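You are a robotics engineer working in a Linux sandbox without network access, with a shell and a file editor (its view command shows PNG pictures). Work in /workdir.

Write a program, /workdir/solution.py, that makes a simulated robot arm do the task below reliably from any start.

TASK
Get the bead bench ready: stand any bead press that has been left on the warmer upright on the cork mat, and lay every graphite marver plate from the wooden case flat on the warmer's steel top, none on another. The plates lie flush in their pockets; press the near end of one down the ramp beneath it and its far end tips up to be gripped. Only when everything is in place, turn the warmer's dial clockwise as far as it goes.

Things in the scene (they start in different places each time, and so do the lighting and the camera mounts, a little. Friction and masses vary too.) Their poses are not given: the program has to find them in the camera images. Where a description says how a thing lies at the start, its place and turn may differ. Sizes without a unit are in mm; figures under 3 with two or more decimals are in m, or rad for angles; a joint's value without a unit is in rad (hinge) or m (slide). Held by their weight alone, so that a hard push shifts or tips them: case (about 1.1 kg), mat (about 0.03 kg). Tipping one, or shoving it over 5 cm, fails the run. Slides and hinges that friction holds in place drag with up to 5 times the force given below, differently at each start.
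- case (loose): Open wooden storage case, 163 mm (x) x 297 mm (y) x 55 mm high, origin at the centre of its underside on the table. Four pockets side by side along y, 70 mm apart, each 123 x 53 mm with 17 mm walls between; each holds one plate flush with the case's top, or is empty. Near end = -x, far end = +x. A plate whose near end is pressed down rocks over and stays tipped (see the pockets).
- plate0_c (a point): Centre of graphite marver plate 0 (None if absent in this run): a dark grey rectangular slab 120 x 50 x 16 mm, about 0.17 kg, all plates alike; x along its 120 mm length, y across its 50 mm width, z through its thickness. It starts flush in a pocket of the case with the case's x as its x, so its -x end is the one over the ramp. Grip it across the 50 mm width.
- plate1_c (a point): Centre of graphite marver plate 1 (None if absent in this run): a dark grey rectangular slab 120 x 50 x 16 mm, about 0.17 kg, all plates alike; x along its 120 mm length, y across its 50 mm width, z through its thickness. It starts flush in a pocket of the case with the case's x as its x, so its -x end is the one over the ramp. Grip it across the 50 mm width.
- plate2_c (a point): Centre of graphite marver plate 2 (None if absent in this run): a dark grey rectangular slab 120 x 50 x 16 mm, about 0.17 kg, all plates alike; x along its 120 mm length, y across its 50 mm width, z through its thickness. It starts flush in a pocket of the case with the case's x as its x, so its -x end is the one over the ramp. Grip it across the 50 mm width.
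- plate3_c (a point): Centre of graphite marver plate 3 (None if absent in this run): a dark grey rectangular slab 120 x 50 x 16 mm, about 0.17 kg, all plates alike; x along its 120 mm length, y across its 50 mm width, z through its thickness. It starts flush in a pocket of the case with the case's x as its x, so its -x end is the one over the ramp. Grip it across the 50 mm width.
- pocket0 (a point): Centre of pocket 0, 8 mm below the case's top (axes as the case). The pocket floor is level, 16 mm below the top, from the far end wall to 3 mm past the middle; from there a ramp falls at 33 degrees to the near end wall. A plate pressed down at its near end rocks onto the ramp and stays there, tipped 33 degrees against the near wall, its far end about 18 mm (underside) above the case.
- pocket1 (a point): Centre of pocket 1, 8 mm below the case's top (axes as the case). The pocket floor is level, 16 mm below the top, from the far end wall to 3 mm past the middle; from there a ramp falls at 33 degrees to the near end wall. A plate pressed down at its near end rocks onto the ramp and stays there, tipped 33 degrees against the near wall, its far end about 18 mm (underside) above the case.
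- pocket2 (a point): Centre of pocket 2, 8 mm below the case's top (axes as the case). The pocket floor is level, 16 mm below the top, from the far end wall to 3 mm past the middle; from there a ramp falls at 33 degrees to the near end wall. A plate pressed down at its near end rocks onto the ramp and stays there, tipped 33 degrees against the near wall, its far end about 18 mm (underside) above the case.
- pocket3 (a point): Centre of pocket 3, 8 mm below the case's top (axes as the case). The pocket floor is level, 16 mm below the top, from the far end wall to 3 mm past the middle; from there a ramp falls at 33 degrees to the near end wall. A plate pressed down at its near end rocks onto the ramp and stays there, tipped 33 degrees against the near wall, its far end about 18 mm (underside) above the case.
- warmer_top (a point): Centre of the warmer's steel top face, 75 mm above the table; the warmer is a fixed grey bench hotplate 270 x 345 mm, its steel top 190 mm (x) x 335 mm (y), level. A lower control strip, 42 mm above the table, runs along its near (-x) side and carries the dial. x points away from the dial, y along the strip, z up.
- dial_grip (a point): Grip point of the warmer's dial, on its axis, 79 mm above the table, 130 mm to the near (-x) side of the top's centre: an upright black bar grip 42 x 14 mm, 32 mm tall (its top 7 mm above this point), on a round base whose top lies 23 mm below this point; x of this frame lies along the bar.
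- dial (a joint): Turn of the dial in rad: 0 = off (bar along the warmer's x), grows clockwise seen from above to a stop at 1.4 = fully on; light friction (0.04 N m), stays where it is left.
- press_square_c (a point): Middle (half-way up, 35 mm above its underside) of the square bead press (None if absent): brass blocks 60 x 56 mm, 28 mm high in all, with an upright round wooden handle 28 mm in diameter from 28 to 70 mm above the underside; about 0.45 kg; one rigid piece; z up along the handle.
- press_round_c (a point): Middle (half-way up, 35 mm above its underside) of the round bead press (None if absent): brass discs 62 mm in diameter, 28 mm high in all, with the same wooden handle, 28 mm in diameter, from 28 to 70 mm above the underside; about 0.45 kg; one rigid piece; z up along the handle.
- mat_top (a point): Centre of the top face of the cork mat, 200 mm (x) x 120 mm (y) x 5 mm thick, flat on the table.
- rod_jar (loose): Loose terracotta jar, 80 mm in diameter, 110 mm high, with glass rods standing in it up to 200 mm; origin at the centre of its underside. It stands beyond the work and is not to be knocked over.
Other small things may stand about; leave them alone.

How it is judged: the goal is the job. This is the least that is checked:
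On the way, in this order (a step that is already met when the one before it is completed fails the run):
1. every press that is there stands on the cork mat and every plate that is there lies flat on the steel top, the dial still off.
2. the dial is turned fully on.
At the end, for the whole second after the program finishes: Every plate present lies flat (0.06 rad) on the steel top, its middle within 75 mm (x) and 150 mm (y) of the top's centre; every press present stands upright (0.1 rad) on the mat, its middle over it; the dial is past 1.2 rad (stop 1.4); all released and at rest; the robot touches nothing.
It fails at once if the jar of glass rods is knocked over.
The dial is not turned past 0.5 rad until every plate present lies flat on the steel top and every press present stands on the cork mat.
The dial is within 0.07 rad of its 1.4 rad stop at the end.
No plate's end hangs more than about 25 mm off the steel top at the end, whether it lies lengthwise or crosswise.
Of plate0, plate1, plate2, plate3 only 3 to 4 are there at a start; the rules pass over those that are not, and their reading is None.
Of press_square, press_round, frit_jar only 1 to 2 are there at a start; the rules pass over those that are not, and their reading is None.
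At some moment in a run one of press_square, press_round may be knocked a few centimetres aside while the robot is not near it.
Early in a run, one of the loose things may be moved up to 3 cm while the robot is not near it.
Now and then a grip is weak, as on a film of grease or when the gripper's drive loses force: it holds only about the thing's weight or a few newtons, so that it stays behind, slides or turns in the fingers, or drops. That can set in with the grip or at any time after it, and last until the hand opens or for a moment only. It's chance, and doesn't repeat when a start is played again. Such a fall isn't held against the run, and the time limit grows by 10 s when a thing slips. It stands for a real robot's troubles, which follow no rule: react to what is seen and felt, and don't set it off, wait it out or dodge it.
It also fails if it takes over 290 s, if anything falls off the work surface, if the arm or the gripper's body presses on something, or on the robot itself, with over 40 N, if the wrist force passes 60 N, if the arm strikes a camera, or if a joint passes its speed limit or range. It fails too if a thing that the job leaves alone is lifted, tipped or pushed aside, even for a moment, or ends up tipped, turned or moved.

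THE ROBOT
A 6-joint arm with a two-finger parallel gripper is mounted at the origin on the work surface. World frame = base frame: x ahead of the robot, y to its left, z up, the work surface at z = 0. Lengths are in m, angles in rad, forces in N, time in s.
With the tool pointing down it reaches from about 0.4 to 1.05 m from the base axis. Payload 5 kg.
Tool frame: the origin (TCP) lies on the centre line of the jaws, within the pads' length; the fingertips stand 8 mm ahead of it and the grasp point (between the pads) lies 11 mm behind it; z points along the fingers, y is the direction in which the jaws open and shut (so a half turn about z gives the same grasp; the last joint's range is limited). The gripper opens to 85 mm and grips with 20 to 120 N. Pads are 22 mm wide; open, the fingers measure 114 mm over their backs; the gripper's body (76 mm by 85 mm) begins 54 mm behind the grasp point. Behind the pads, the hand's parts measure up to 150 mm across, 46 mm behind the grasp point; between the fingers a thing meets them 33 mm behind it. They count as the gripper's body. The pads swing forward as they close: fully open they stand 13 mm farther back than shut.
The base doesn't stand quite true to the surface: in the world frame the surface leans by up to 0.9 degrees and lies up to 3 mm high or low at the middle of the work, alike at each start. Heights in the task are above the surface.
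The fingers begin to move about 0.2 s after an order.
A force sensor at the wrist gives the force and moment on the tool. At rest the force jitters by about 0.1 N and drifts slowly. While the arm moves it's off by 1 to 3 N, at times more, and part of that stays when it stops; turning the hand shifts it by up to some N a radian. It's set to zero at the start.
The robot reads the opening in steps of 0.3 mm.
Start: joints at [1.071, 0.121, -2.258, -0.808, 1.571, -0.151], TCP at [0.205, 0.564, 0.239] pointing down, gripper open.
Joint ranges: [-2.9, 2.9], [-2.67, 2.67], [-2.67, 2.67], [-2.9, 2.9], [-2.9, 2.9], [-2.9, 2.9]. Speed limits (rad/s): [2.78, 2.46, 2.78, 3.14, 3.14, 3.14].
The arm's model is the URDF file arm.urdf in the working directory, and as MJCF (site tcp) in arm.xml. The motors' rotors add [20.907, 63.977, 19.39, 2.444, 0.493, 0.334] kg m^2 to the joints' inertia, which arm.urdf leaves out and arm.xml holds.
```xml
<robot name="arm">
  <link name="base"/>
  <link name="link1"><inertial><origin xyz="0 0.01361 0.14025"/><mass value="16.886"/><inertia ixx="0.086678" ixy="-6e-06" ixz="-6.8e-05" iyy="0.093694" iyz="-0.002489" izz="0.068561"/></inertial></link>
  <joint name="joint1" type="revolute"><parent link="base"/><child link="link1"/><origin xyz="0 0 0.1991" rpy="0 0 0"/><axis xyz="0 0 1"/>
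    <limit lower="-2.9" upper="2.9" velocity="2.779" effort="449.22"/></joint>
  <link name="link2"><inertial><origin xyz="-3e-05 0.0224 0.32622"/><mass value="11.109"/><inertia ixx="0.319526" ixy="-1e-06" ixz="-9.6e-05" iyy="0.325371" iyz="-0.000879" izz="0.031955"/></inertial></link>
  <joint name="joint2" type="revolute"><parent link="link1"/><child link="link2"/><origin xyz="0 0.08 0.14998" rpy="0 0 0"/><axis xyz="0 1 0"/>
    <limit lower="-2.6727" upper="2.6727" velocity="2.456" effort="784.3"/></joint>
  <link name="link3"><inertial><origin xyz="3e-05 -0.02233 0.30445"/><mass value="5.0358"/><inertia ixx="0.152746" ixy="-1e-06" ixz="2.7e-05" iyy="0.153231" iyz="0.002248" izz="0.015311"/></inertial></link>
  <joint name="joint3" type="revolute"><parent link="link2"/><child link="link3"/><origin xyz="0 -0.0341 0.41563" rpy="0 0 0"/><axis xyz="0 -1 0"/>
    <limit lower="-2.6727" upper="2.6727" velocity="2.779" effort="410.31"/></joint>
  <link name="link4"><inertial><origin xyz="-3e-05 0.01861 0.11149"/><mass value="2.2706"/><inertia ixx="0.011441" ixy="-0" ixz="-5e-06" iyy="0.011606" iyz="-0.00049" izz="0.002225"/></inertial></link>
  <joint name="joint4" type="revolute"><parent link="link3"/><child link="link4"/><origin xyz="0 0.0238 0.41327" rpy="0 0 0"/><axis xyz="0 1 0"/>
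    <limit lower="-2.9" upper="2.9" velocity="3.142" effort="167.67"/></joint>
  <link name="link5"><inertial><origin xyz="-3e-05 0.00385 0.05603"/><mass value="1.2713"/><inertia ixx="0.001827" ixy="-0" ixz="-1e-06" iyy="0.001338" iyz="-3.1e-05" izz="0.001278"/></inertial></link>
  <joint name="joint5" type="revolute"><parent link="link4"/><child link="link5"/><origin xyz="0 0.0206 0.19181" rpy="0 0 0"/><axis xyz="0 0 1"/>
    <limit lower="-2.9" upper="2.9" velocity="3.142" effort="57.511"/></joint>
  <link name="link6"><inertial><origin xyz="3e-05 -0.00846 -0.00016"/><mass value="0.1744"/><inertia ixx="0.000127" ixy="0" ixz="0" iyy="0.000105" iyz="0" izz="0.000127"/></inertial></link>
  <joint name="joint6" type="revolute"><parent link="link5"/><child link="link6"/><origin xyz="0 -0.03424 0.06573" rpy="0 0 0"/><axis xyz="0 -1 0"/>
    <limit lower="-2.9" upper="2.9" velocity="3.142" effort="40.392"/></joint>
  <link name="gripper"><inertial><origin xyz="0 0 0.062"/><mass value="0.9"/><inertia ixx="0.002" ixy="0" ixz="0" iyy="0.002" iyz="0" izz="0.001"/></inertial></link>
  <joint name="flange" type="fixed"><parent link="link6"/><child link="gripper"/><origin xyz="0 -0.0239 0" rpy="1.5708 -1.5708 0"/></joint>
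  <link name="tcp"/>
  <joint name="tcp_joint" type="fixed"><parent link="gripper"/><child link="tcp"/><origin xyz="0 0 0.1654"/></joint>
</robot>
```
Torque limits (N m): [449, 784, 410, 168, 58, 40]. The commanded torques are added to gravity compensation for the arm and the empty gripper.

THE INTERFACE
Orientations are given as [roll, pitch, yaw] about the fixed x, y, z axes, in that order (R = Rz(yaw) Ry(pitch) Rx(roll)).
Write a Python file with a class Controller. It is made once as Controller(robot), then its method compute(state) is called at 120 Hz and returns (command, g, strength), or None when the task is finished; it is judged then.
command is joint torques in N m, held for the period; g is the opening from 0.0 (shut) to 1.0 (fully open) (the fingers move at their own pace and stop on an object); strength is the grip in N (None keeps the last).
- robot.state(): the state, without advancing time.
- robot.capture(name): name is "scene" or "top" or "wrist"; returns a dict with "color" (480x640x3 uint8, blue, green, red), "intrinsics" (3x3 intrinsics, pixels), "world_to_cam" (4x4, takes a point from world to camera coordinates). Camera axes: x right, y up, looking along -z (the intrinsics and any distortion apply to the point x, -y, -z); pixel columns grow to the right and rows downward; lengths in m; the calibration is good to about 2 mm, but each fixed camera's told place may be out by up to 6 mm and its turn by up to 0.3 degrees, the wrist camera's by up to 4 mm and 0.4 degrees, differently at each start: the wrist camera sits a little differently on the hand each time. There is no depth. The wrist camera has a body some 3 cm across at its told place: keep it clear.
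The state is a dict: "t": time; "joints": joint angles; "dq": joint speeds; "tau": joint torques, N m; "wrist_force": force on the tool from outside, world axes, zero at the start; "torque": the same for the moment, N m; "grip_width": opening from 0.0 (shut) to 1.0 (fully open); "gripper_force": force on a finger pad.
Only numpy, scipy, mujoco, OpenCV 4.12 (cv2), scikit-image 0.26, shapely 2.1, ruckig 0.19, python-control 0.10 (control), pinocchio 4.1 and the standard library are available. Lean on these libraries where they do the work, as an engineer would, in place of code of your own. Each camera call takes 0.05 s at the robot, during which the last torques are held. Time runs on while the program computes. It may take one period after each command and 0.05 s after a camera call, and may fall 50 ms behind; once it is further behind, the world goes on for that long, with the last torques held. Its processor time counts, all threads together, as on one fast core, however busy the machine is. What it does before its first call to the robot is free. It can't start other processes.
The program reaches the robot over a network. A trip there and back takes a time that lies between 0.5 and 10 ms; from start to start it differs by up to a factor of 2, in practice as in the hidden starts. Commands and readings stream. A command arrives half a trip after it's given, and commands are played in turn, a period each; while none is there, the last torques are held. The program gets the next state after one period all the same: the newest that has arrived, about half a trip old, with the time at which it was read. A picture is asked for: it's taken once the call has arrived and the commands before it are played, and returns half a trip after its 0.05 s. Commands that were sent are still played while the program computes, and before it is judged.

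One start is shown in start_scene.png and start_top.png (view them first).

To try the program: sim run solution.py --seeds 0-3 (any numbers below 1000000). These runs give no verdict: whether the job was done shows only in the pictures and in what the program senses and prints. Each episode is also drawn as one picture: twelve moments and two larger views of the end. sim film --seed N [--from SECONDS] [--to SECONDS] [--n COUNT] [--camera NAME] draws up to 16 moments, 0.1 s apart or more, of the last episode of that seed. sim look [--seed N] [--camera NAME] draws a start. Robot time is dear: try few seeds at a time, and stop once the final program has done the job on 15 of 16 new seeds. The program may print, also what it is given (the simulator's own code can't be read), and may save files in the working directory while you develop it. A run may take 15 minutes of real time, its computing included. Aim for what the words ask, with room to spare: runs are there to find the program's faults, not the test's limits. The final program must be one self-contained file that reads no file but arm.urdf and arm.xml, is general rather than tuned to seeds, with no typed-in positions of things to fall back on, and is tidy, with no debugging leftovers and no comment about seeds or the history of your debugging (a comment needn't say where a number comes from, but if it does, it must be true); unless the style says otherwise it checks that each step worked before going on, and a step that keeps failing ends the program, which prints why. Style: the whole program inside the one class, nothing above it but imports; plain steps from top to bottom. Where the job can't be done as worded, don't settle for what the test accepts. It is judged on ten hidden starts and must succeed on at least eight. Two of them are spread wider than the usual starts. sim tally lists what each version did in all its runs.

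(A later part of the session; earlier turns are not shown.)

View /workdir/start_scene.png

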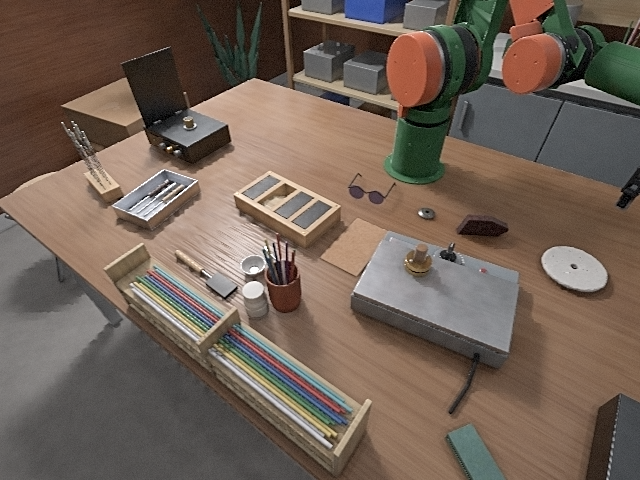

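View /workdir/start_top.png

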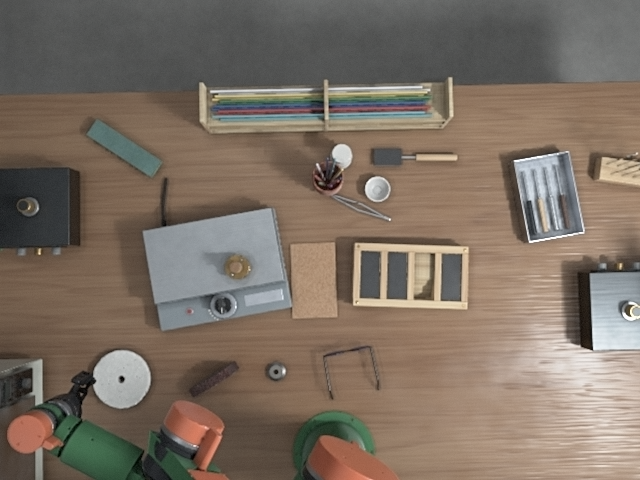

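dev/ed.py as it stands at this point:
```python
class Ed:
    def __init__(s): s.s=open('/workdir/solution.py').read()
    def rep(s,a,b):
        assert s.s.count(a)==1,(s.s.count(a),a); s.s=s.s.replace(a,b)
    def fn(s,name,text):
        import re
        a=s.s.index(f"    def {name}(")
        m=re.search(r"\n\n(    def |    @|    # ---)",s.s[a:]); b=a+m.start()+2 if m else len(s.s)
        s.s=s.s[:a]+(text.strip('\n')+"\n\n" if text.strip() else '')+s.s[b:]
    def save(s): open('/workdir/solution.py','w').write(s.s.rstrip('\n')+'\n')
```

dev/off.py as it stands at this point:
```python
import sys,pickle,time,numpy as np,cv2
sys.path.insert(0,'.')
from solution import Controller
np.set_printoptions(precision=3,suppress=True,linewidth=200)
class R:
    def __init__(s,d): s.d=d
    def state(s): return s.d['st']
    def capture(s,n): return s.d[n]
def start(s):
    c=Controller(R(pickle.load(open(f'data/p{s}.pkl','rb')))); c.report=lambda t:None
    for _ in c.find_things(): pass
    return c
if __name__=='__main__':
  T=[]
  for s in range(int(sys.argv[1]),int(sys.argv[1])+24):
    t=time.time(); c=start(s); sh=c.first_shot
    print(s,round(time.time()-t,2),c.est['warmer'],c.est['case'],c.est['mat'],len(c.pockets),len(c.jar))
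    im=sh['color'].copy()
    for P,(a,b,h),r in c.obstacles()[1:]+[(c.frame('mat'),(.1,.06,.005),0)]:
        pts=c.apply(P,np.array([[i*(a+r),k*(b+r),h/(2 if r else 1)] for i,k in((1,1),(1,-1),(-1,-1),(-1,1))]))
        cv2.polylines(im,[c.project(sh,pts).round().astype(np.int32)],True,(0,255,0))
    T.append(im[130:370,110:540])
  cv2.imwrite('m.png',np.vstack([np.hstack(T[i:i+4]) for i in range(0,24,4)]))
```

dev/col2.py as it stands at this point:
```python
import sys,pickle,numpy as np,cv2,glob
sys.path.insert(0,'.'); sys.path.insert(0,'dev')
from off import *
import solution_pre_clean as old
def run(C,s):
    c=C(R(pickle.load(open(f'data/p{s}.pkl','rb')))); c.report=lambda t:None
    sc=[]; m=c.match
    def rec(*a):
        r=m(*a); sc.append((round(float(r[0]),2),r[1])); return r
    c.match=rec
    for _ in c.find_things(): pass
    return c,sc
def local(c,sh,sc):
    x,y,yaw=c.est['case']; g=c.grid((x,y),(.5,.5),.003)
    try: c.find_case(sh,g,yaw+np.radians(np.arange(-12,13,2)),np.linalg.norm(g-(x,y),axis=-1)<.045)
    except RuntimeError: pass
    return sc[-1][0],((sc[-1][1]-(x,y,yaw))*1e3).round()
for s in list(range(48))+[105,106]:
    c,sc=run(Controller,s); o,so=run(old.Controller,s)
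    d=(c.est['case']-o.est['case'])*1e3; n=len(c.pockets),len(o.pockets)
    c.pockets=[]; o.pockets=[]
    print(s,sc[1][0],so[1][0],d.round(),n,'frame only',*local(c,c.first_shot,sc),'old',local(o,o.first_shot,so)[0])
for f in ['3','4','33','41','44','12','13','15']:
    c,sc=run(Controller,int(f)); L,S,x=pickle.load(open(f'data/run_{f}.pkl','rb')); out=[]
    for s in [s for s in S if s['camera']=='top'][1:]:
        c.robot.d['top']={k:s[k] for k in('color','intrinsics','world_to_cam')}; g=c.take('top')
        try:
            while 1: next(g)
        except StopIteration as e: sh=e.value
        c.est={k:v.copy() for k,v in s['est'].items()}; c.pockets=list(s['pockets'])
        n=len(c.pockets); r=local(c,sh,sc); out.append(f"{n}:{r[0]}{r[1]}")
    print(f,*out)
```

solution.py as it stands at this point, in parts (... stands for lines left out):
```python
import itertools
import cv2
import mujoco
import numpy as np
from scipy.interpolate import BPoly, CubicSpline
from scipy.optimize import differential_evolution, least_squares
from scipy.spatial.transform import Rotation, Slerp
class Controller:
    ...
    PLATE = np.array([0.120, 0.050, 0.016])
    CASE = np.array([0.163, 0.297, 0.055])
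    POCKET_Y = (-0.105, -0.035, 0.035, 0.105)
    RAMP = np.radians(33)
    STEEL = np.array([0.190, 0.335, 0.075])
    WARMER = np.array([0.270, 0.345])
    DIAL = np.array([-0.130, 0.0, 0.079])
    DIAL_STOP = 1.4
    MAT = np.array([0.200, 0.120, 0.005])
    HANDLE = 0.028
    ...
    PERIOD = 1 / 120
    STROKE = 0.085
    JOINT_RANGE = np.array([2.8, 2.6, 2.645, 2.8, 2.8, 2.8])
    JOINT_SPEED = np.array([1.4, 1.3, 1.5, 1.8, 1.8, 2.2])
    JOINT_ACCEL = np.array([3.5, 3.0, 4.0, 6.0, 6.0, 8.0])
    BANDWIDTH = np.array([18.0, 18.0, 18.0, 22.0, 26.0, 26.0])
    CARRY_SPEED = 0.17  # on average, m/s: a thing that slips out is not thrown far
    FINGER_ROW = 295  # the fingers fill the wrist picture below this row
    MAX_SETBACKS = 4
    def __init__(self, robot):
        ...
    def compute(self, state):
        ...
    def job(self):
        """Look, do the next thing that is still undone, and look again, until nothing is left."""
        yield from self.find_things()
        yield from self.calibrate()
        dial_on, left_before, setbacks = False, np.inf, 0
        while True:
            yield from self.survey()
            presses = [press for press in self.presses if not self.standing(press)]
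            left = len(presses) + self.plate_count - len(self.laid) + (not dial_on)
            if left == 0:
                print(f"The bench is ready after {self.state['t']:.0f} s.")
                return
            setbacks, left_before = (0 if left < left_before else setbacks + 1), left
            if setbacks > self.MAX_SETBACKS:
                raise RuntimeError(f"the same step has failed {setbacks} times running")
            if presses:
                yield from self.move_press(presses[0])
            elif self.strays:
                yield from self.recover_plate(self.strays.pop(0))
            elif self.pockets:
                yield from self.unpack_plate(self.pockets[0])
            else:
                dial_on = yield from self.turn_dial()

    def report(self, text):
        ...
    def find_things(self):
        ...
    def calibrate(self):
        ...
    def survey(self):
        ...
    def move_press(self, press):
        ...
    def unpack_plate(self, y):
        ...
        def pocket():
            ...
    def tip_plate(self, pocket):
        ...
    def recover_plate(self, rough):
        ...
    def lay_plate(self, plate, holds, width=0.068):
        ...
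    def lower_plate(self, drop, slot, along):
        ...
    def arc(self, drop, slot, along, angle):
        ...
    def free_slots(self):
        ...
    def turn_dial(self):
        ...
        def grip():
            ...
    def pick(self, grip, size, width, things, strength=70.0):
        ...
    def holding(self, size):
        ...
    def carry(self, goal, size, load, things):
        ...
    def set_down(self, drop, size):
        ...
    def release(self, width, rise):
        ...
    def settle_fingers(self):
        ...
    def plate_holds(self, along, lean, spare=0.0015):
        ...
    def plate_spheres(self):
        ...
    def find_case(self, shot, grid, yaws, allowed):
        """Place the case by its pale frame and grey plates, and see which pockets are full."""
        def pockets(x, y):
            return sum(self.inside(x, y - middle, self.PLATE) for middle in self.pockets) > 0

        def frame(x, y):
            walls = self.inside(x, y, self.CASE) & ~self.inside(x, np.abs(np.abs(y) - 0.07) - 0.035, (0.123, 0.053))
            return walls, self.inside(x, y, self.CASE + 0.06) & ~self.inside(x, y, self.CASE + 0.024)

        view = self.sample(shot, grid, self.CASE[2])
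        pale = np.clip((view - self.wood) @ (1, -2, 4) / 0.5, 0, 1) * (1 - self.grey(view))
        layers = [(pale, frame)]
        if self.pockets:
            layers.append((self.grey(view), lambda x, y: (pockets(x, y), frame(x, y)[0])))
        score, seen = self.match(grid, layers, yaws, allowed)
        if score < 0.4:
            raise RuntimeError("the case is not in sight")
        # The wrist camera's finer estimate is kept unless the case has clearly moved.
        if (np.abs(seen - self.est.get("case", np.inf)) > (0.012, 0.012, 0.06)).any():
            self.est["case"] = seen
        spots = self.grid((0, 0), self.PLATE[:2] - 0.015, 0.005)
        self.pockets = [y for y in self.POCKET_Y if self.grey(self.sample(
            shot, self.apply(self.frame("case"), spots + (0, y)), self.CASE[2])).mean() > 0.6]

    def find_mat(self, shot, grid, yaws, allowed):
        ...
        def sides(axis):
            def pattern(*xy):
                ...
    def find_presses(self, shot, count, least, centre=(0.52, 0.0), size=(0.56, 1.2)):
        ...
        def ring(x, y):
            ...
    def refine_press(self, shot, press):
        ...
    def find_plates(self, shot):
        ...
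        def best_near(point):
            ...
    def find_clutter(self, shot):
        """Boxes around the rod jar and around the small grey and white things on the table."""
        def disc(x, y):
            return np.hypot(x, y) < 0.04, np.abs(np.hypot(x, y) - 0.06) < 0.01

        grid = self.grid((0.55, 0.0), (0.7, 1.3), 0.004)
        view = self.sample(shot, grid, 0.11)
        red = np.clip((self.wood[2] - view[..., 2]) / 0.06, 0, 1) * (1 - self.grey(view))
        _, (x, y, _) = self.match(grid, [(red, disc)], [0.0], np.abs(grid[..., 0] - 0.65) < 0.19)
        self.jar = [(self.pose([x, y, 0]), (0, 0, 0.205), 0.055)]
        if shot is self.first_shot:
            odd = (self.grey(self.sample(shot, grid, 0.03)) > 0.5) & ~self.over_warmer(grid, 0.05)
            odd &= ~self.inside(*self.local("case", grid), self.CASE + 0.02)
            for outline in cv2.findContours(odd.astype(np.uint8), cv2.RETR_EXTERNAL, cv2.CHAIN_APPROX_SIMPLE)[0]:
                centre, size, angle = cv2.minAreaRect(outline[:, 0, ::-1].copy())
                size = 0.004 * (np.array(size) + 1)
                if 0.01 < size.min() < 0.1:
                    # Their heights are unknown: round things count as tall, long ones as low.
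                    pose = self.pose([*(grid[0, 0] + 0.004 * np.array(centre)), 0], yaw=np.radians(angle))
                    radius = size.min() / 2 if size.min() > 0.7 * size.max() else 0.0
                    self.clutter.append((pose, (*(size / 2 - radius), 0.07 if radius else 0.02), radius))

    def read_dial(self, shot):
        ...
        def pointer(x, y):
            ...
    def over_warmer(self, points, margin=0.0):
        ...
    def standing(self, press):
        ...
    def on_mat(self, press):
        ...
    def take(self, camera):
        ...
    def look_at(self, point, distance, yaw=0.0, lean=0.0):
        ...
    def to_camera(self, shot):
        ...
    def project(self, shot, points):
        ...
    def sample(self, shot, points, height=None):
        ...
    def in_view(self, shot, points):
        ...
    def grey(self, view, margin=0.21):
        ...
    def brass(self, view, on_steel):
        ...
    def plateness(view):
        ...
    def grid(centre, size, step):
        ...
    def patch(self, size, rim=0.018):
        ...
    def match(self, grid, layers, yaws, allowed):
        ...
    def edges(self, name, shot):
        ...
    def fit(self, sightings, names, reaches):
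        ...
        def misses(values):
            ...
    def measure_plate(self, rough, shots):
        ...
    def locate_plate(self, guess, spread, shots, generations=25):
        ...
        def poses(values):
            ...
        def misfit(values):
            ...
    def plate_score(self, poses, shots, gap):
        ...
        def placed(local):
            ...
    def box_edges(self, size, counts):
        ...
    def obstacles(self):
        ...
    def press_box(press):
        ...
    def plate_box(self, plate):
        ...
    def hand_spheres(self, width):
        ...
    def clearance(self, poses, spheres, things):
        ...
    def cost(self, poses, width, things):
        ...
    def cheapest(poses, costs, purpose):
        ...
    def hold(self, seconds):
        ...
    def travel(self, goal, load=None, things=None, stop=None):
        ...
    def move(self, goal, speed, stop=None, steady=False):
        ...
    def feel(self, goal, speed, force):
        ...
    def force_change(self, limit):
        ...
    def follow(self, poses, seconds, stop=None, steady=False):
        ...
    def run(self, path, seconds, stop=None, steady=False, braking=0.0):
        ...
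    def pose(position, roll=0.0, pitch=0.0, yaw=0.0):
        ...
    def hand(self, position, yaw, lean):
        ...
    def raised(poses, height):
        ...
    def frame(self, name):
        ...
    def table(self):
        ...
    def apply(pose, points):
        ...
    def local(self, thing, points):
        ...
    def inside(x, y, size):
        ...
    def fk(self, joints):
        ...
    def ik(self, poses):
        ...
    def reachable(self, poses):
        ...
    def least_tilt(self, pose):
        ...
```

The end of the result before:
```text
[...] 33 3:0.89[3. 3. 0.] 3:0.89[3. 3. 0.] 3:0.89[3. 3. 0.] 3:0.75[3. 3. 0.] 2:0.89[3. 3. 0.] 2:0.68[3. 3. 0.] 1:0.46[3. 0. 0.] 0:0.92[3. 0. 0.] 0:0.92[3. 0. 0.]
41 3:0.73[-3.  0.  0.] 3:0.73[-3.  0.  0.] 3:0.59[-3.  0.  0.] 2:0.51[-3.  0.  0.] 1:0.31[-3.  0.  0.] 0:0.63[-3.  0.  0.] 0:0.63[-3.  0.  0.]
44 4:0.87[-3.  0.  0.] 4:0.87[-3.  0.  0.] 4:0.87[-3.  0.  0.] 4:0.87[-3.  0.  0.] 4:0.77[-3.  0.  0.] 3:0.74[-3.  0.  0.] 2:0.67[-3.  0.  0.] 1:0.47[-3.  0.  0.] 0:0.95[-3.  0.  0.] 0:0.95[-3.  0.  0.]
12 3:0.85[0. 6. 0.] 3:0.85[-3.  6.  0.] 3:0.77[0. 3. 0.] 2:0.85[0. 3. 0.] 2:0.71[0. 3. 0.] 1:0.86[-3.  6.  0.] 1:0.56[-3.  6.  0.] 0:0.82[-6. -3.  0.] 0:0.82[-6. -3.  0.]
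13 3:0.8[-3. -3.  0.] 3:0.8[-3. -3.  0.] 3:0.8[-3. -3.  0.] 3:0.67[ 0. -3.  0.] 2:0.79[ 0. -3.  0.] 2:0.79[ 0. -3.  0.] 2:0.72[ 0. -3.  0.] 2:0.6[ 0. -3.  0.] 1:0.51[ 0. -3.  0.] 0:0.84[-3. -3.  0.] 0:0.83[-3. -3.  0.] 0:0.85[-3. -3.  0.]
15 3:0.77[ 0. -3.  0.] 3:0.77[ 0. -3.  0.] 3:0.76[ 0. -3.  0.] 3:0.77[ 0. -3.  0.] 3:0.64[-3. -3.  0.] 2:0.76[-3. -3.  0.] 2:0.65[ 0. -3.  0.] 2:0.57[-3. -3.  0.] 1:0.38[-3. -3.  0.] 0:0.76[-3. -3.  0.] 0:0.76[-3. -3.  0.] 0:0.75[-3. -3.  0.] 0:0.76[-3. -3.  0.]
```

```bash
cd /workdir && python - <<'EOF'
import sys; sys.path.insert(0,'dev')
from ed import Ed
e=Ed()
e.rep('''        """Place the case by its pale frame and grey plates, and see which pockets are full."""
        def pockets(x, y):
            return sum(self.inside(x, y - middle, self.PLATE) for middle in self.pockets) > 0

        def frame(x, y):
            walls = self.inside(x, y, self.CASE) & ~self.inside(x, np.abs(np.abs(y) - 0.07) - 0.035, (0.123, 0.053))
''','''        """Place the case by its pale frame, at first also by its plates, and see which pockets are full."""
        def pockets(x, y, size=self.PLATE):
            return sum(self.inside(x, y - middle, size) for middle in self.POCKET_Y) > 0

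        def frame(x, y):
            walls = self.inside(x, y, self.CASE) & ~pockets(x, y, self.PLATE + 0.003)
''')
e.rep('''        if self.pockets:
            layers.append((self.grey(view), lambda''','''        if shot is self.first_shot:
            layers.append((self.grey(view), lambda''')
e.rep('''/ 0.5, 0, 1) * (1 - self.grey(view))
        layers''','''/ 0.6, 0, 1.5) * (1 - self.grey(view, 0.25))
        layers''')
e.rep('''        if score < 0.4:
            raise RuntimeError("the case''','''        if score < 0.3:
            raise RuntimeError("the case''')
e.save()
EOF
sed -i "s/c.pockets=\[\]; o.pockets=\[\]/c.pockets=[]; o.pockets=[]; sh=dict(c.first_shot)/; s/\*local(c,c.first_shot,sc)/*local(c,sh,sc)/" dev/col2.py; python dev/col2.py
```

```text
0 0.92 0.67 [ 0. -4.  0.] (4, 4) frame only 0.97 [0. 0. 0.] old 0.49
1 0.98 0.8 [0. 0. 0.] (3, 3) frame only 1.33 [ 0.  0. 35.] old 0.97
2 0.86 0.67 [0. 0. 0.] (3, 3) frame only 1.11 [ -3.   0. -35.] old 0.7
3 1.0 0.89 [0. 0. 0.] (4, 4) frame only 1.23 [  0.   0. -35.] old 0.99
4 0.82 0.83 [0. 0. 0.] (4, 4) frame only 0.82 [ 0.  0. 35.] old 0.86
5 0.85 0.81 [ 0. -4.  0.] (3, 3) frame only 1.07 [  0.   3. -35.] old 0.99
6 0.91 0.55 [4. 0. 0.] (4, 4) frame only 1.03 [0. 0. 0.] old 0.31
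7 0.99 0.9 [0. 0. 0.] (4, 4) frame only 1.17 [ 0.  0. 35.] old 0.99
8 0.82 0.75 [0. 0. 0.] (3, 3) frame only 1.04 [0. 0. 0.] old 0.91
9 0.77 0.62 [ 0. -4.  0.] (4, 4) frame only 0.76 [  0.   0. -35.] old 0.43
10 0.72 0.75 [ 0. -4.  0.] (3, 3) frame only 0.9 [  0.   0. -35.] old 0.96
11 0.94 0.68 [0. 0. 0.] (4, 4) frame only 1.06 [  0.   0. -35.] old 0.54
12 0.97 0.82 [-4.  0.  0.] (3, 3) frame only 1.25 [ 3. -3. 35.] old 0.9
13 0.79 0.77 [ 4. -4.  0.] (3, 3) frame only 1.03 [-3.  0.  0.] old 0.98
14 0.88 0.81 [0. 0. 0.] (3, 3) frame only 1.13 [0. 0. 0.] old 0.98
15 0.75 0.78 [ -4.   0. -52.] (3, 3) frame only 0.94 [ 0.  0. 35.] old 0.97
16 0.95 0.91 [0. 0. 0.] (4, 4) frame only 1.0 [0. 0. 0.] old 0.93
17 0.8 0.79 [0. 0. 0.] (4, 4) frame only 0.97 [  0.   0. -35.] old 0.93
18 0.87 0.91 [-4.  0.  0.] (4, 4) frame only 0.91 [ 0. -3.  0.] old 0.98
19 0.82 0.82 [ 4. -4.  0.] (4, 4) frame only 0.8 [0. 3. 0.] old 0.8
20 0.75 0.77 [0. 0. 0.] (3, 3) frame only 0.92 [  0.   0. -35.] old 0.96
21 0.59 0.67 [0. 0. 0.] (3, 3) frame only 0.66 [0. 0. 0.] old 0.83
22 0.98 0.89 [0. 0. 0.] (4, 4) frame only 1.15 [0. 3. 0.] old 0.97
23 0.77 0.73 [-4.  0.  0.] (3, 3) frame only 0.96 [3. 3. 0.] old 0.88
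24 0.91 0.83 [0. 0. 0.] (4, 4) frame only 1.03 [  0.   0. -35.] old 0.86
25 0.9 0.73 [0. 0. 0.] (4, 4) frame only 1.09 [0. 3. 0.] old 0.77
26 0.73 0.64 [ 0. -4.  0.] (3, 3) frame only 0.87 [0. 0. 0.] old 0.71
27 0.89 0.82 [4. 0. 0.] (3, 3) frame only 1.15 [-3.  0.  0.] old 1.0
28 0.94 0.77 [ 0. -4.  0.] (3, 3) frame only 1.25 [  0.   0. -35.] old 0.9
29 0.82 0.52 [4. 0. 0.] (3, 3) frame only 0.98 [0. 0. 0.] old 0.41
30 0.89 0.81 [0. 0. 0.] (3, 3) frame only 1.14 [-3.  3. 35.] old 0.95
31 0.86 0.84 [0. 4. 0.] (4, 4) frame only 0.98 [-3. -3. 35.] old 0.92
32 0.89 0.81 [0. 0. 0.] (3, 3) frame only 1.13 [ 0.  0. 35.] old 0.96
33 0.78 0.74 [4. 0. 0.] (3, 3) frame only 0.9 [0. 0. 0.] old 0.84
34 0.91 0.82 [ 0.  0. 52.] (4, 4) frame only 1.15 [  3.   0. -35.] old 0.92
35 0.94 0.9 [0. 0. 0.] (4, 4) frame only 1.05 [0. 0. 0.] old 0.97
36 0.96 0.84 [-4.  0.  0.] (4, 4) frame only 1.12 [  3.   0. -35.] old 0.87
37 0.98 0.69 [ 4. -4.  0.] (4, 4) frame only 1.12 [ 0.  3. 35.] old 0.52
38 0.93 0.78 [-4.  0.  0.] (3, 3) frame only 1.25 [0. 0. 0.] old 0.94
39 0.8 0.87 [0. 0. 0.] (4, 4) frame only 0.75 [ 0.  0. 35.] old 0.89
40 1.0 0.86 [0. 0. 0.] (4, 4) frame only 1.24 [0. 0. 0.] old 0.96
41 0.86 0.78 [ 0. -4. 52.] (3, 3) frame only 1.12 [  0.   0. -35.] old 0.94
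42 0.99 0.85 [-4.  0.  0.] (4, 4) frame only 1.22 [  3.   0. -35.] old 0.92
43 0.79 0.78 [0. 0. 0.] (3, 3) frame only 0.98 [0. 0. 0.] old 0.96
44 0.89 0.77 [  0.   0. -52.] (4, 4) frame only 0.98 [ 0.  0. 35.] old 0.74
45 0.89 0.79 [0. 0. 0.] (3, 3) frame only 1.16 [3. 0. 0.] old 0.94
46 0.84 0.76 [0. 0. 0.] (3, 3) frame only 1.12 [-3.  0.  0.] old 0.95
47 0.88 0.89 [  0.   0. -52.] (4, 4) frame only 0.96 [ 0.  0. 35.] old 0.95
105 0.69 0.53 [4. 0. 0.] (3, 3) frame only 0.78 [0. 0. 0.] old 0.46
106 0.89 0.6 [-4.  0.  0.] (4, 4) frame only 0.96 [3. 0. 0.] old 0.38
3 4:1.23[ 0. -3.  0.] 4:1.23[3. 0. 0.] 4:1.23[3. 0. 0.] 4:1.22[-3. -3.  0.] 3:1.22[-3. -3.  0.] 2:1.21[-3. -3.  0.] 1:1.21[-3. -3.  0.] 0:1.21[ 0. -3.  0.]
4 4:0.83[-3.  0.  0.] 4:0.83[-3.  0.  0.] 4:0.83[-3.  0.  0.] 4:0.83[-3.  0.  0.] 3:0.82[-3.  0.  0.] 2:0.81[-3.  0.  0.] 1:0.81[-3.  0.  0.] 0:0.82[-3.  0.  0.] 0:0.81[-3.  0.  0.]
33 3:0.91[3. 3. 0.] 3:0.91[3. 3. 0.] 3:0.91[3. 3. 0.] 3:0.9[3. 3. 0.] 2:0.9[3. 3. 0.] 2:0.9[3. 0. 0.] 1:0.9[0. 0. 0.] 0:0.94[3. 0. 0.] 0:0.9[0. 0. 0.]
41 3:1.12[-3.  0.  0.] 3:1.12[-3.  0.  0.] 3:1.12[-3.  0.  0.] 2:1.11[-3.  0.  0.] 1:1.11[-3.  0.  0.] 0:1.11[-3.  0.  0.] 0:1.11[-3.  0.  0.]
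44 4:0.98[-3.  0.  0.] 4:0.98[-3.  0.  0.] 4:0.97[-3.  0.  0.] 4:0.98[-3.  0.  0.] 4:0.99[-3.  0.  0.] 3:0.99[-3.  0.  0.] 2:0.99[-3.  0.  0.] 1:1.0[-3.  0.  0.] 0:1.06[-3.  0.  0.] 0:1.0[-3.  0.  0.]
12 3:1.23[0. 3. 0.] 3:1.22[-3.  3.  0.] 3:1.23[0. 3. 0.] 2:1.2[0. 3. 0.] 2:1.25[0. 3. 0.] 1:1.24[-3.  3.  0.] 1:1.24[-3.  3.  0.] 0:1.25[-6. -3.  0.] 0:1.24[-6. -3.  0.]
13 3:1.04[-3. -3.  0.] 3:1.04[-3. -3.  0.] 3:1.04[-3. -3.  0.] 3:1.03[ 0. -3.  0.] 2:1.03[ 0. -3.  0.] 2:1.03[ 0. -3.  0.] 2:1.0[ 0. -3.  0.] 2:1.04[ 0. -3.  0.] 1:0.94[-3. -3.  0.] 0:1.03[-3. -3.  0.] 0:1.08[-3. -3.  0.] 0:1.03[-3. -3.  0.]
15 3:0.93[ 0. -3.  0.] 3:0.93[ 0. -3.  0.] 3:0.89[ 0. -3.  0.] 3:0.93[ 0. -3.  0.] 3:0.93[-3. -3.  0.] 2:0.93[-3. -3.  0.] 2:0.82[-3. -3.  0.] 2:0.93[-3. -3.  0.] 1:0.93[-3. -3.  0.] 0:0.93[-3. -3.  0.] 0:0.93[-3. -3.  0.] 0:0.95[-3. -3.  0.] 0:0.93[-3. -3.  0.]
```

```bash
cd /workdir && cat > dev/col3.py <<'EOF'
import sys,pickle,numpy as np,cv2
sys.path.insert(0,'.'); sys.path.insert(0,'dev')
from off import *
for s in list(range(48))+[105,106]:
    c=start(s); sh=c.first_shot
    g=c.grid((0,0),(0.1,0.035),0.003)
    P=[c.sample(sh,c.apply(c.frame('case'),g+(0,y)),.055) for y in c.POCKET_Y]
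    full=[p for p,y in zip(P,c.POCKET_Y) if y in c.pockets]
    pl=np.median(np.concatenate(full).reshape(-1,3),0)
    Q=[np.median(c.sample(sh,c.apply(c.frame('warmer'),g[...,::-1]+(x,y)),.075).reshape(-1,3),0) for x in(-.042,.042) for y in (-.076,.076)]
    con=sorted(float(c.plateness(pl)-c.plateness(q)) for q in Q)
    B=[]
    for p in c.presses:
        g2=c.grid(p[:2,3],(.06,.06),.002); r=np.hypot(*c.local(p,g2)); v=c.sample(sh,g2,p[2,3]+.028)
        B.append(np.percentile((v-c.wood)[(r>.016)&(r<.028)][:,2],[25,50]))
    gm=c.grid((0,0),(0.18,0.1),0.002); vm=c.sample(sh,c.apply(c.frame('mat'),gm),.005)
    print(s,'pocket grey',np.array([c.grey(p).mean() for p in P]).round(2),'plate red',round(float(pl[1]-c.wood[1]),2),'contrast',np.round(con,2),'brass',*B,'mat',round(float(np.median(vm[...,2])-c.wood[2]),3))
EOF
python dev/col3.py
```

```text
0 pocket grey [1. 1. 1. 1.] plate red -0.47 contrast [0.6  0.7  0.83 0.91] brass [0.08  0.098] mat 0.024
1 pocket grey [1.   1.   0.09 1.  ] plate red -0.45 contrast [0.33 0.36 0.46 0.79] brass [0.071 0.083] mat 0.043
2 pocket grey [1. 0. 1. 1.] plate red -0.48 contrast [0.69 0.7  0.9  0.96] brass [0.069 0.081] [0.058 0.073] mat 0.009
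3 pocket grey [0.99 1.   1.   0.99] plate red -0.4 contrast [0.47 0.55 0.59 0.94] brass [0.068 0.085] [0.055 0.074] mat 0.01
4 pocket grey [1. 1. 1. 1.] plate red -0.42 contrast [0.37 0.41 0.44 1.01] brass [0.077 0.093] mat 0.028
5 pocket grey [1. 1. 0. 1.] plate red -0.42 contrast [0.29 0.3  0.31 0.42] brass [0.068 0.093] mat 0.032
6 pocket grey [1. 1. 1. 1.] plate red -0.37 contrast [0.36 0.43 0.48 0.76] brass [0.056 0.069] [0.045 0.06 ] mat 0.025
7 pocket grey [1. 1. 1. 1.] plate red -0.4 contrast [0.21 0.37 0.39 0.45] brass [0.095 0.111] mat 0.032
8 pocket grey [1.   0.   0.99 0.99] plate red -0.4 contrast [0.53 0.59 0.6  0.98] brass [0.079 0.098] mat 0.043
9 pocket grey [0.99 1.   1.   1.  ] plate red -0.43 contrast [0.76 0.78 0.85 0.91] brass [0.07  0.087] mat 0.028
10 pocket grey [0.96 0.   0.96 0.96] plate red -0.36 contrast [0.41 0.45 0.67 0.81] brass [0.084 0.099] mat 0.053
11 pocket grey [1. 1. 1. 1.] plate red -0.47 contrast [0.88 0.92 1.01 1.06] brass [0.061 0.08 ] mat 0.019
12 pocket grey [1.   0.43 1.   1.  ] plate red -0.47 contrast [0.49 0.51 0.52 0.52] brass mat 0.012
13 pocket grey [0.97 0.97 0.97 0.  ] plate red -0.36 contrast [0.21 0.35 0.39 0.39] brass [0.069 0.081] mat 0.036
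14 pocket grey [0.03 1.   1.   1.  ] plate red -0.41 contrast [0.26 0.3  0.31 0.35] brass [0.074 0.094] mat 0.035
15 pocket grey [0.   1.   0.99 0.99] plate red -0.36 contrast [0.37 0.37 0.38 0.8 ] brass [0.053 0.076] mat 0.023
16 pocket grey [1. 1. 1. 1.] plate red -0.49 contrast [0.65 0.66 0.69 0.79] brass [0.089 0.104] mat 0.019
17 pocket grey [0.95 0.92 0.92 0.89] plate red -0.31 contrast [0.19 0.21 0.29 0.29] brass [0.061 0.074] mat 0.019
18 pocket grey [1. 1. 1. 1.] plate red -0.43 contrast [0.63 0.64 0.71 0.76] brass mat 0.012
19 pocket grey [1. 1. 1. 1.] plate red -0.43 contrast [0.34 0.35 0.36 0.41] brass [0.07  0.081] mat 0.036
20 pocket grey [0. 1. 1. 1.] plate red -0.4 contrast [0.77 0.84 0.87 1.03] brass [0.037 0.06 ] mat 0.026
21 pocket grey [0.   0.96 0.96 0.96] plate red -0.33 contrast [0.68 0.76 0.88 0.91] brass [0.07  0.084] mat 0.026
22 pocket grey [1.   1.   1.   0.99] plate red -0.41 contrast [0.61 0.66 0.66 0.73] brass [0.091 0.111] mat 0.049
23 pocket grey [0.99 0.   1.   1.  ] plate red -0.4 contrast [0.88 1.1  1.16 1.23] brass [0.075 0.095] [0.067 0.081] mat 0.05
24 pocket grey [0.99 0.99 0.99 0.99] plate red -0.38 contrast [0.1  0.22 0.26 0.38] brass [0.055 0.078] [0.055 0.069] mat 0.022
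25 pocket grey [0.93 0.95 0.95 0.97] plate red -0.34 contrast [0.47 0.51 0.62 0.65] brass [0.059 0.072] mat 0.008
26 pocket grey [0.98 0.   0.99 1.  ] plate red -0.39 contrast [0.73 0.75 0.82 0.94] brass [0.055 0.067] mat 0.01
27 pocket grey [0. 1. 1. 1.] plate red -0.44 contrast [0.41 0.45 0.48 0.5 ] brass [0.086 0.103] mat 0.043
28 pocket grey [1. 1. 0. 1.] plate red -0.48 contrast [0.75 0.78 0.91 1.33] brass [0.063 0.089] mat 0.035
29 pocket grey [1. 1. 0. 1.] plate red -0.46 contrast [0.67 0.87 0.93 1.12] brass [0.064 0.083] [0.061 0.079] mat 0.013
30 pocket grey [1. 1. 1. 0.] plate red -0.48 contrast [0.49 0.5  0.5  0.53] brass mat 0.024
31 pocket grey [0.99 1.   0.99 0.97] plate red -0.39 contrast [0.87 1.05 1.07 1.35] brass [0.08  0.094] [0.076 0.087] mat 0.034
32 pocket grey [1. 0. 1. 1.] plate red -0.44 contrast [0.93 0.96 1.14 1.17] brass [0.084 0.099] [0.083 0.099] mat 0.048
33 pocket grey [0. 1. 1. 1.] plate red -0.48 contrast [0.85 0.91 0.98 1.08] brass [0.087 0.101] [0.077 0.1  ] mat 0.016
34 pocket grey [0.98 0.97 0.97 0.94] plate red -0.34 contrast [0.36 0.37 0.41 0.92] brass [0.055 0.067] mat 0.037
35 pocket grey [1. 1. 1. 1.] plate red -0.37 contrast [-0.09  0.11  0.14  0.16] brass [0.056 0.074] mat 0.019
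36 pocket grey [1. 1. 1. 1.] plate red -0.4 contrast [0.55 0.55 0.78 0.89] brass [0.051 0.064] mat 0.03
37 pocket grey [1. 1. 1. 1.] plate red -0.46 contrast [0.44 0.46 0.47 0.59] brass [0.034 0.052] mat -0.002
38 pocket grey [1.   1.   0.01 1.  ] plate red -0.41 contrast [0.23 0.24 0.26 0.28] brass mat 0.034
39 pocket grey [1. 1. 1. 1.] plate red -0.44 contrast [0.66 1.01 1.25 1.26] brass [0.078 0.094] mat 0.033
40 pocket grey [0.99 0.98 0.99 0.99] plate red -0.36 contrast [0.58 0.59 0.6  0.83] brass [0.08  0.098] mat 0.033
41 pocket grey [0.02 1.   0.99 0.99] plate red -0.36 contrast [0.08 0.08 0.17 0.2 ] brass [0.073 0.085] mat 0.05
42 pocket grey [1.   1.   1.   0.99] plate red -0.38 contrast [0.1  0.12 0.18 0.27] brass [0.054 0.069] mat 0.005
43 pocket grey [1. 0. 1. 1.] plate red -0.43 contrast [0.61 0.64 0.91 0.99] brass [0.072 0.086] mat 0.033
44 pocket grey [1. 1. 1. 1.] plate red -0.43 contrast [0.86 1.04 1.05 1.06] brass [0.067 0.081] [0.066 0.087] mat 0.023
45 pocket grey [1. 1. 1. 0.] plate red -0.44 contrast [0.59 0.65 0.69 0.73] brass [0.059 0.08 ] mat 0.052
46 pocket grey [0.97 0.   1.   1.  ] plate red -0.4 contrast [0.41 0.41 0.48 0.94] brass [0.062 0.076] [0.052 0.072] mat 0.037
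47 pocket grey [1. 1. 1. 1.] plate red -0.44 contrast [0.73 0.79 0.94 1.01] brass [0.083 0.097] mat 0.037
105 pocket grey [1. 1. 1. 0.] plate red -0.43 contrast [0.37 0.42 0.46 0.49] brass [0.089 0.108] mat 0.028
106 pocket grey [1. 1. 1. 1.] plate red -0.46 contrast [0.87 0.9  1.07 1.33] brass [0.07  0.085] mat 0.028
```

```bash
cd /workdir && grep survey data/out_41.txt data/out_13.txt | cut -c1-150; python - <<'EOF'
import pickle,cv2,numpy as np
T=[pickle.load(open(f'data/p{s}.pkl','rb'))['top']['color'][150:350,100:540] for s in (35,42,24,17)]
for s in (41,13):
    S=pickle.load(open(f'data/run_{s}.pkl','rb'))[1]; T.append([x for x in S if x['camera']=='top'][-1]['color'][150:350,100:540])
cv2.imwrite('m.png',cv2.resize(np.vstack([np.hstack(T[i:i+2]) for i in (0,2,4)]),None,fx=1.7,fy=1.7))
EOF
```

View /workdir/m.png

```text
data/out_41.txt:    13.6 s: survey pockets [-0.035, 0.035, 0.105] scores [0.94] presses [[-87.0, 318.0]] laid 0 strays []
data/out_41.txt:    27.2 s: survey pockets [-0.035, 0.035, 0.105] scores [0.68] presses [[-0.0, -6.0]] laid 0 strays []
data/out_41.txt:    51.8 s: survey pockets [0.035, 0.105] scores [0.67, 0.67, 0] presses [[-0.0, -6.0]] laid 1 strays []
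data/out_41.txt:    76.7 s: survey pockets [0.105] scores [0.68, 0.68, 0, 0.62, 1] presses [[-0.0, -6.0]] laid 2 strays []
data/out_41.txt:    100.6 s: survey pockets [] scores [0.67, 0.68, 0, 0.62, 1, 0.65, 3] presses [[-0.0, -6.0]] laid 3 strays []
data/out_41.txt:    115.4 s: survey pockets [] scores [0.68, 0.67, 0, 0.62, 1, 0.65, 3] presses [[-0.0, -6.0]] laid 3 strays []
data/out_13.txt:    14.2 s: survey pockets [-0.105, -0.035, 0.035] scores [0.92] presses [[88.0, 341.0]] laid 0 strays []
data/out_13.txt:    31.3 s: survey pockets [-0.105, -0.035, 0.035] scores [0.98] presses [[-47.0, -22.0]] laid 0 strays []
data/out_13.txt:    37.6 s: survey pockets [-0.105, -0.035, 0.035] scores [0.98] presses [[-47.0, -22.0]] laid 0 strays []
data/out_13.txt:    57.5 s: survey pockets [-0.035, 0.035] scores [0.98, 0.66, 36] presses [[-47.0, -22.0]] laid 0 strays [[592.0, 237.0]]
data/out_13.txt:    79.8 s: survey pockets [-0.035, 0.035] scores [0.98, 0.58, 3] presses [[-29.0, -73.0]] laid 1 strays []
data/out_13.txt:    94.0 s: survey pockets [-0.035, 0.035] scores [0.96, 0.58, 3] presses [[1.0, 2.0]] laid 1 strays []
data/out_13.txt:    112.5 s: survey pockets [-0.035, 0.035] scores [0.97, 0.58, 3] presses [[1.0, 2.0]] laid 1 strays []
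data/out_13.txt:    131.8 s: survey pockets [0.035] scores [0.97, 0.58, 3, 0.61, 2] presses [[1.0, 2.0]] laid 2 strays []
data/out_13.txt:    151.2 s: survey pockets [] scores [0.96, 0.58, 3, 0.61, 2, 0.85, 0] presses [[1.0, 2.0]] laid 2 strays [[556.0, -210.0]]
data/out_13.txt:    174.6 s: survey pockets [] scores [0.97, 0.58, 3, 0.62, 2, 0.63, 2] presses [[1.0, 2.0]] laid 3 strays []
data/out_13.txt:    189.5 s: survey pockets [] scores [0.97, 0.58, 3, 0.62, 2, 0.63, 2] presses [[1.0, 2.0]] laid 3 strays []
```

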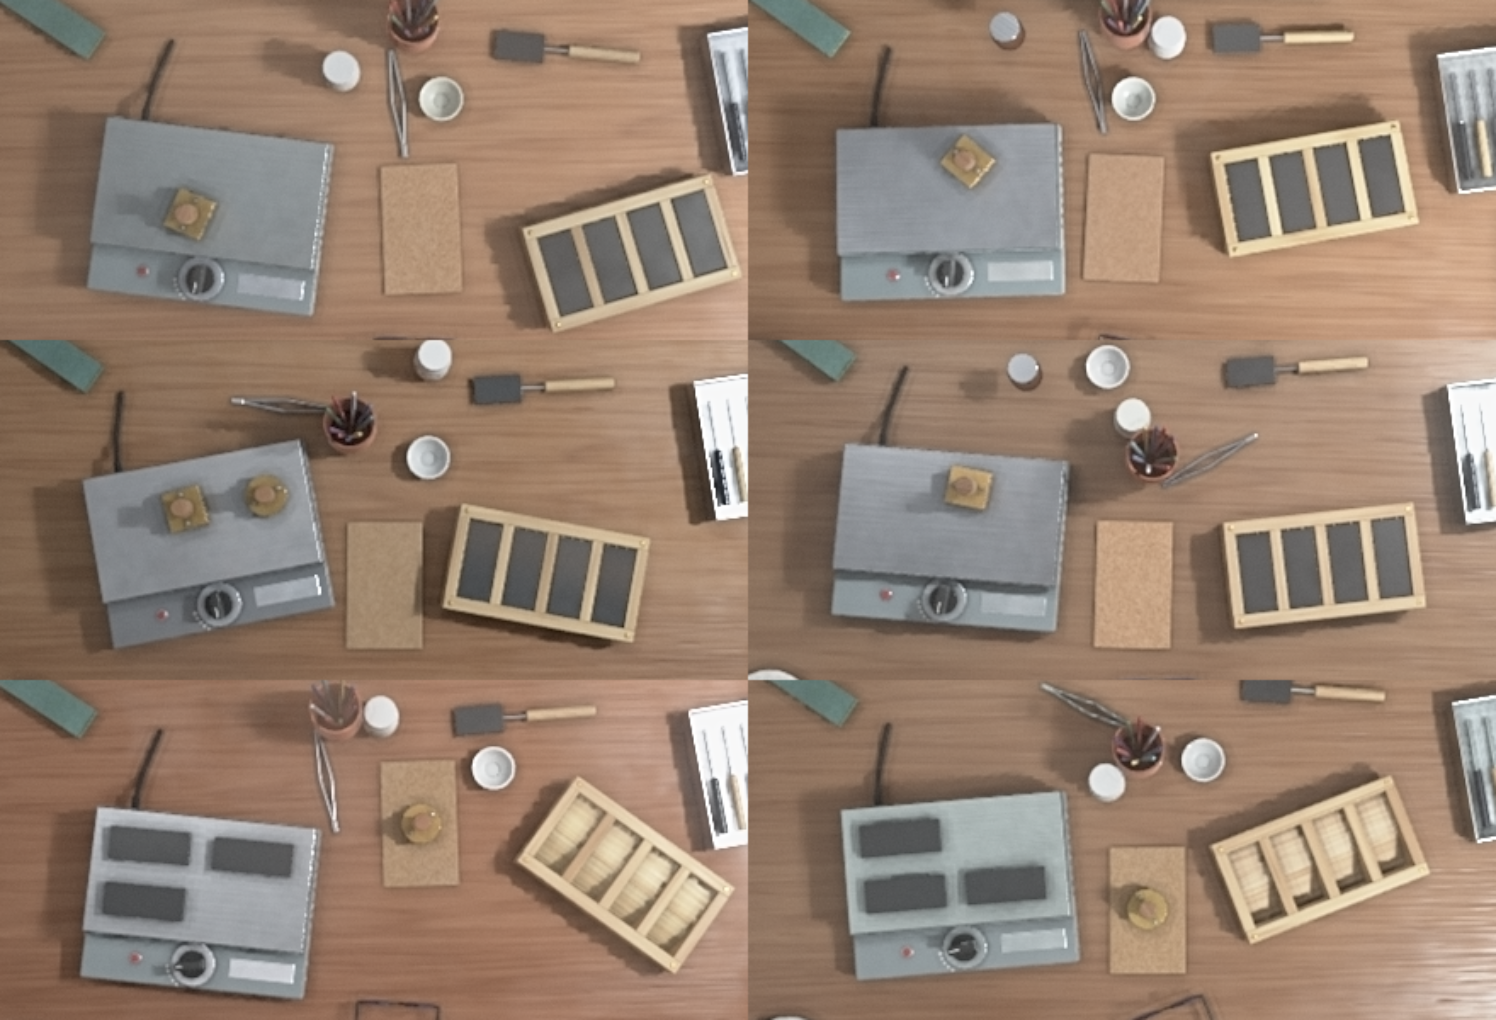

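```bash
cd /workdir && cat > dev/col4.py <<'EOF'
import sys,pickle,numpy as np,cv2
sys.path.insert(0,'.'); sys.path.insert(0,'dev')
from off import *
R_=[]
def stats(c,sh,tag):
    g=c.grid((0,0),c.PLATE[:2]-0.015,0.005)
    for y in c.POCKET_Y:
        v=c.sample(sh,c.apply(c.frame('case'),g+(0,y)),.055)
        d=v-c.wood
        R_.append((tag,c.grey(v).mean(),np.median(c.plateness(d)),(c.grey(v)*(d[...,2]<0.04)).mean(),np.median(d[...,1]),np.median(d[...,2]),np.median(d[...,0])))
for s in list(range(48))+[105,106]:
    c=start(s); stats(c,c.first_shot,s)
for f in ['3','4','33','41','44','12','13','15','9','14','18','6','d14','d18','d6','d9','e13','e15','e18']:
    c=start(int(f.strip('de'))); L,S,x=pickle.load(open(f'data/run_{f}.pkl','rb'))
    for s in [s for s in S if s['camera']=='top'][1:]:
        c.robot.d['top']={k:s[k] for k in('color','intrinsics','world_to_cam')}; g=c.take('top')
        try:
            while 1: next(g)
        except StopIteration as e: sh=e.value
        c.est={k:v.copy() for k,v in s['est'].items()}; stats(c,sh,f"{f}@{s['t']:.0f}")
import matplotlib; matplotlib.use('Agg'); import matplotlib.pyplot as plt
A=np.array([r[1:] for r in R_],float)
f,a=plt.subplots(1,3,figsize=(16,5))
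a[0].scatter(A[:,0],A[:,1],s=8);a[0].set_xlabel('grey');a[0].set_ylabel('plateness')
a[1].scatter(A[:,3],A[:,5],s=8,c=A[:,0]);a[1].set_xlabel('red');a[1].set_ylabel('bright')
a[2].scatter(A[:,3],A[:,4],s=8,c=A[:,0]);a[2].set_xlabel('red');a[2].set_ylabel('yellow')
plt.savefig('m.png',dpi=90)
for r in R_:
    if .3<r[1]<.85: print(r[0],np.round(r[1:],2))
EOF
python dev/col4.py
```

View /workdir/m.png

```text
12 [ 0.39  0.06  0.06 -0.24  0.06  0.49]
17 [ 0.85  0.8   0.85 -0.32 -0.01 -0.17]
17 [ 0.8   0.87  0.8  -0.31 -0.01 -0.26]
17 [ 0.8   0.89  0.8  -0.31 -0.01 -0.27]
17 [ 0.78  0.91  0.78 -0.31 -0.01 -0.3 ]
34 [ 0.83  1.    0.83 -0.34 -0.   -0.34]
12@14 [ 0.36  0.09  0.07 -0.23  0.06  0.39]
12@33 [ 0.36  0.07  0.07 -0.23  0.06  0.36]
12@56 [ 0.43  0.11  0.13 -0.24  0.05  0.39]
12@56 [ 0.37  0.1   0.07 -0.23  0.06  0.37]
12@74 [ 0.43  0.12  0.13 -0.24  0.05  0.34]
12@74 [ 0.37  0.1   0.07 -0.23  0.06  0.35]
12@98 [ 0.43  0.12  0.14 -0.23  0.05  0.3 ]
12@98 [ 0.37  0.13  0.1  -0.22  0.06  0.32]
12@98 [ 0.34  0.08  0.01 -0.23  0.06  0.35]
12@117 [ 0.43  0.12  0.15 -0.24  0.05  0.36]
12@117 [ 0.37  0.09  0.09 -0.23  0.06  0.37]
12@117 [ 0.34  0.06  0.01 -0.23  0.06  0.43]
12@139 [ 0.44  0.1   0.17 -0.24  0.05  0.42]
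12@139 [ 0.38  0.08  0.1  -0.23  0.06  0.4 ]
12@139 [ 0.35  0.06  0.02 -0.23  0.06  0.42]
12@139 [ 0.36  0.07  0.01 -0.24  0.06  0.44]
12@144 [ 0.53  0.06  0.24 -0.27  0.05  0.54]
12@144 [ 0.45  0.06  0.14 -0.26  0.05  0.52]
12@144 [ 0.42  0.04  0.07 -0.25  0.06  0.51]
12@144 [ 0.41  0.04  0.05 -0.25  0.06  0.51]
12@152 [ 0.5   0.06  0.15 -0.27  0.05  0.54]
12@152 [ 0.42  0.05  0.1  -0.25  0.06  0.51]
12@152 [ 0.39  0.04  0.04 -0.24  0.06  0.5 ]
12@152 [ 0.38  0.04  0.   -0.24  0.06  0.5 ]
13@113 [ 0.61  0.93  0.61 -0.3  -0.   -0.31]
13@151 [ 0.34  0.28  0.34 -0.13  0.03 -0.21]
15@116 [ 0.64  0.9   0.64 -0.34  0.   -0.23]
e13@113 [ 0.61  0.93  0.61 -0.3  -0.   -0.31]
e13@151 [ 0.34  0.28  0.34 -0.13  0.03 -0.21]
e15@116 [ 0.64  0.9   0.64 -0.34  0.   -0.23]
```

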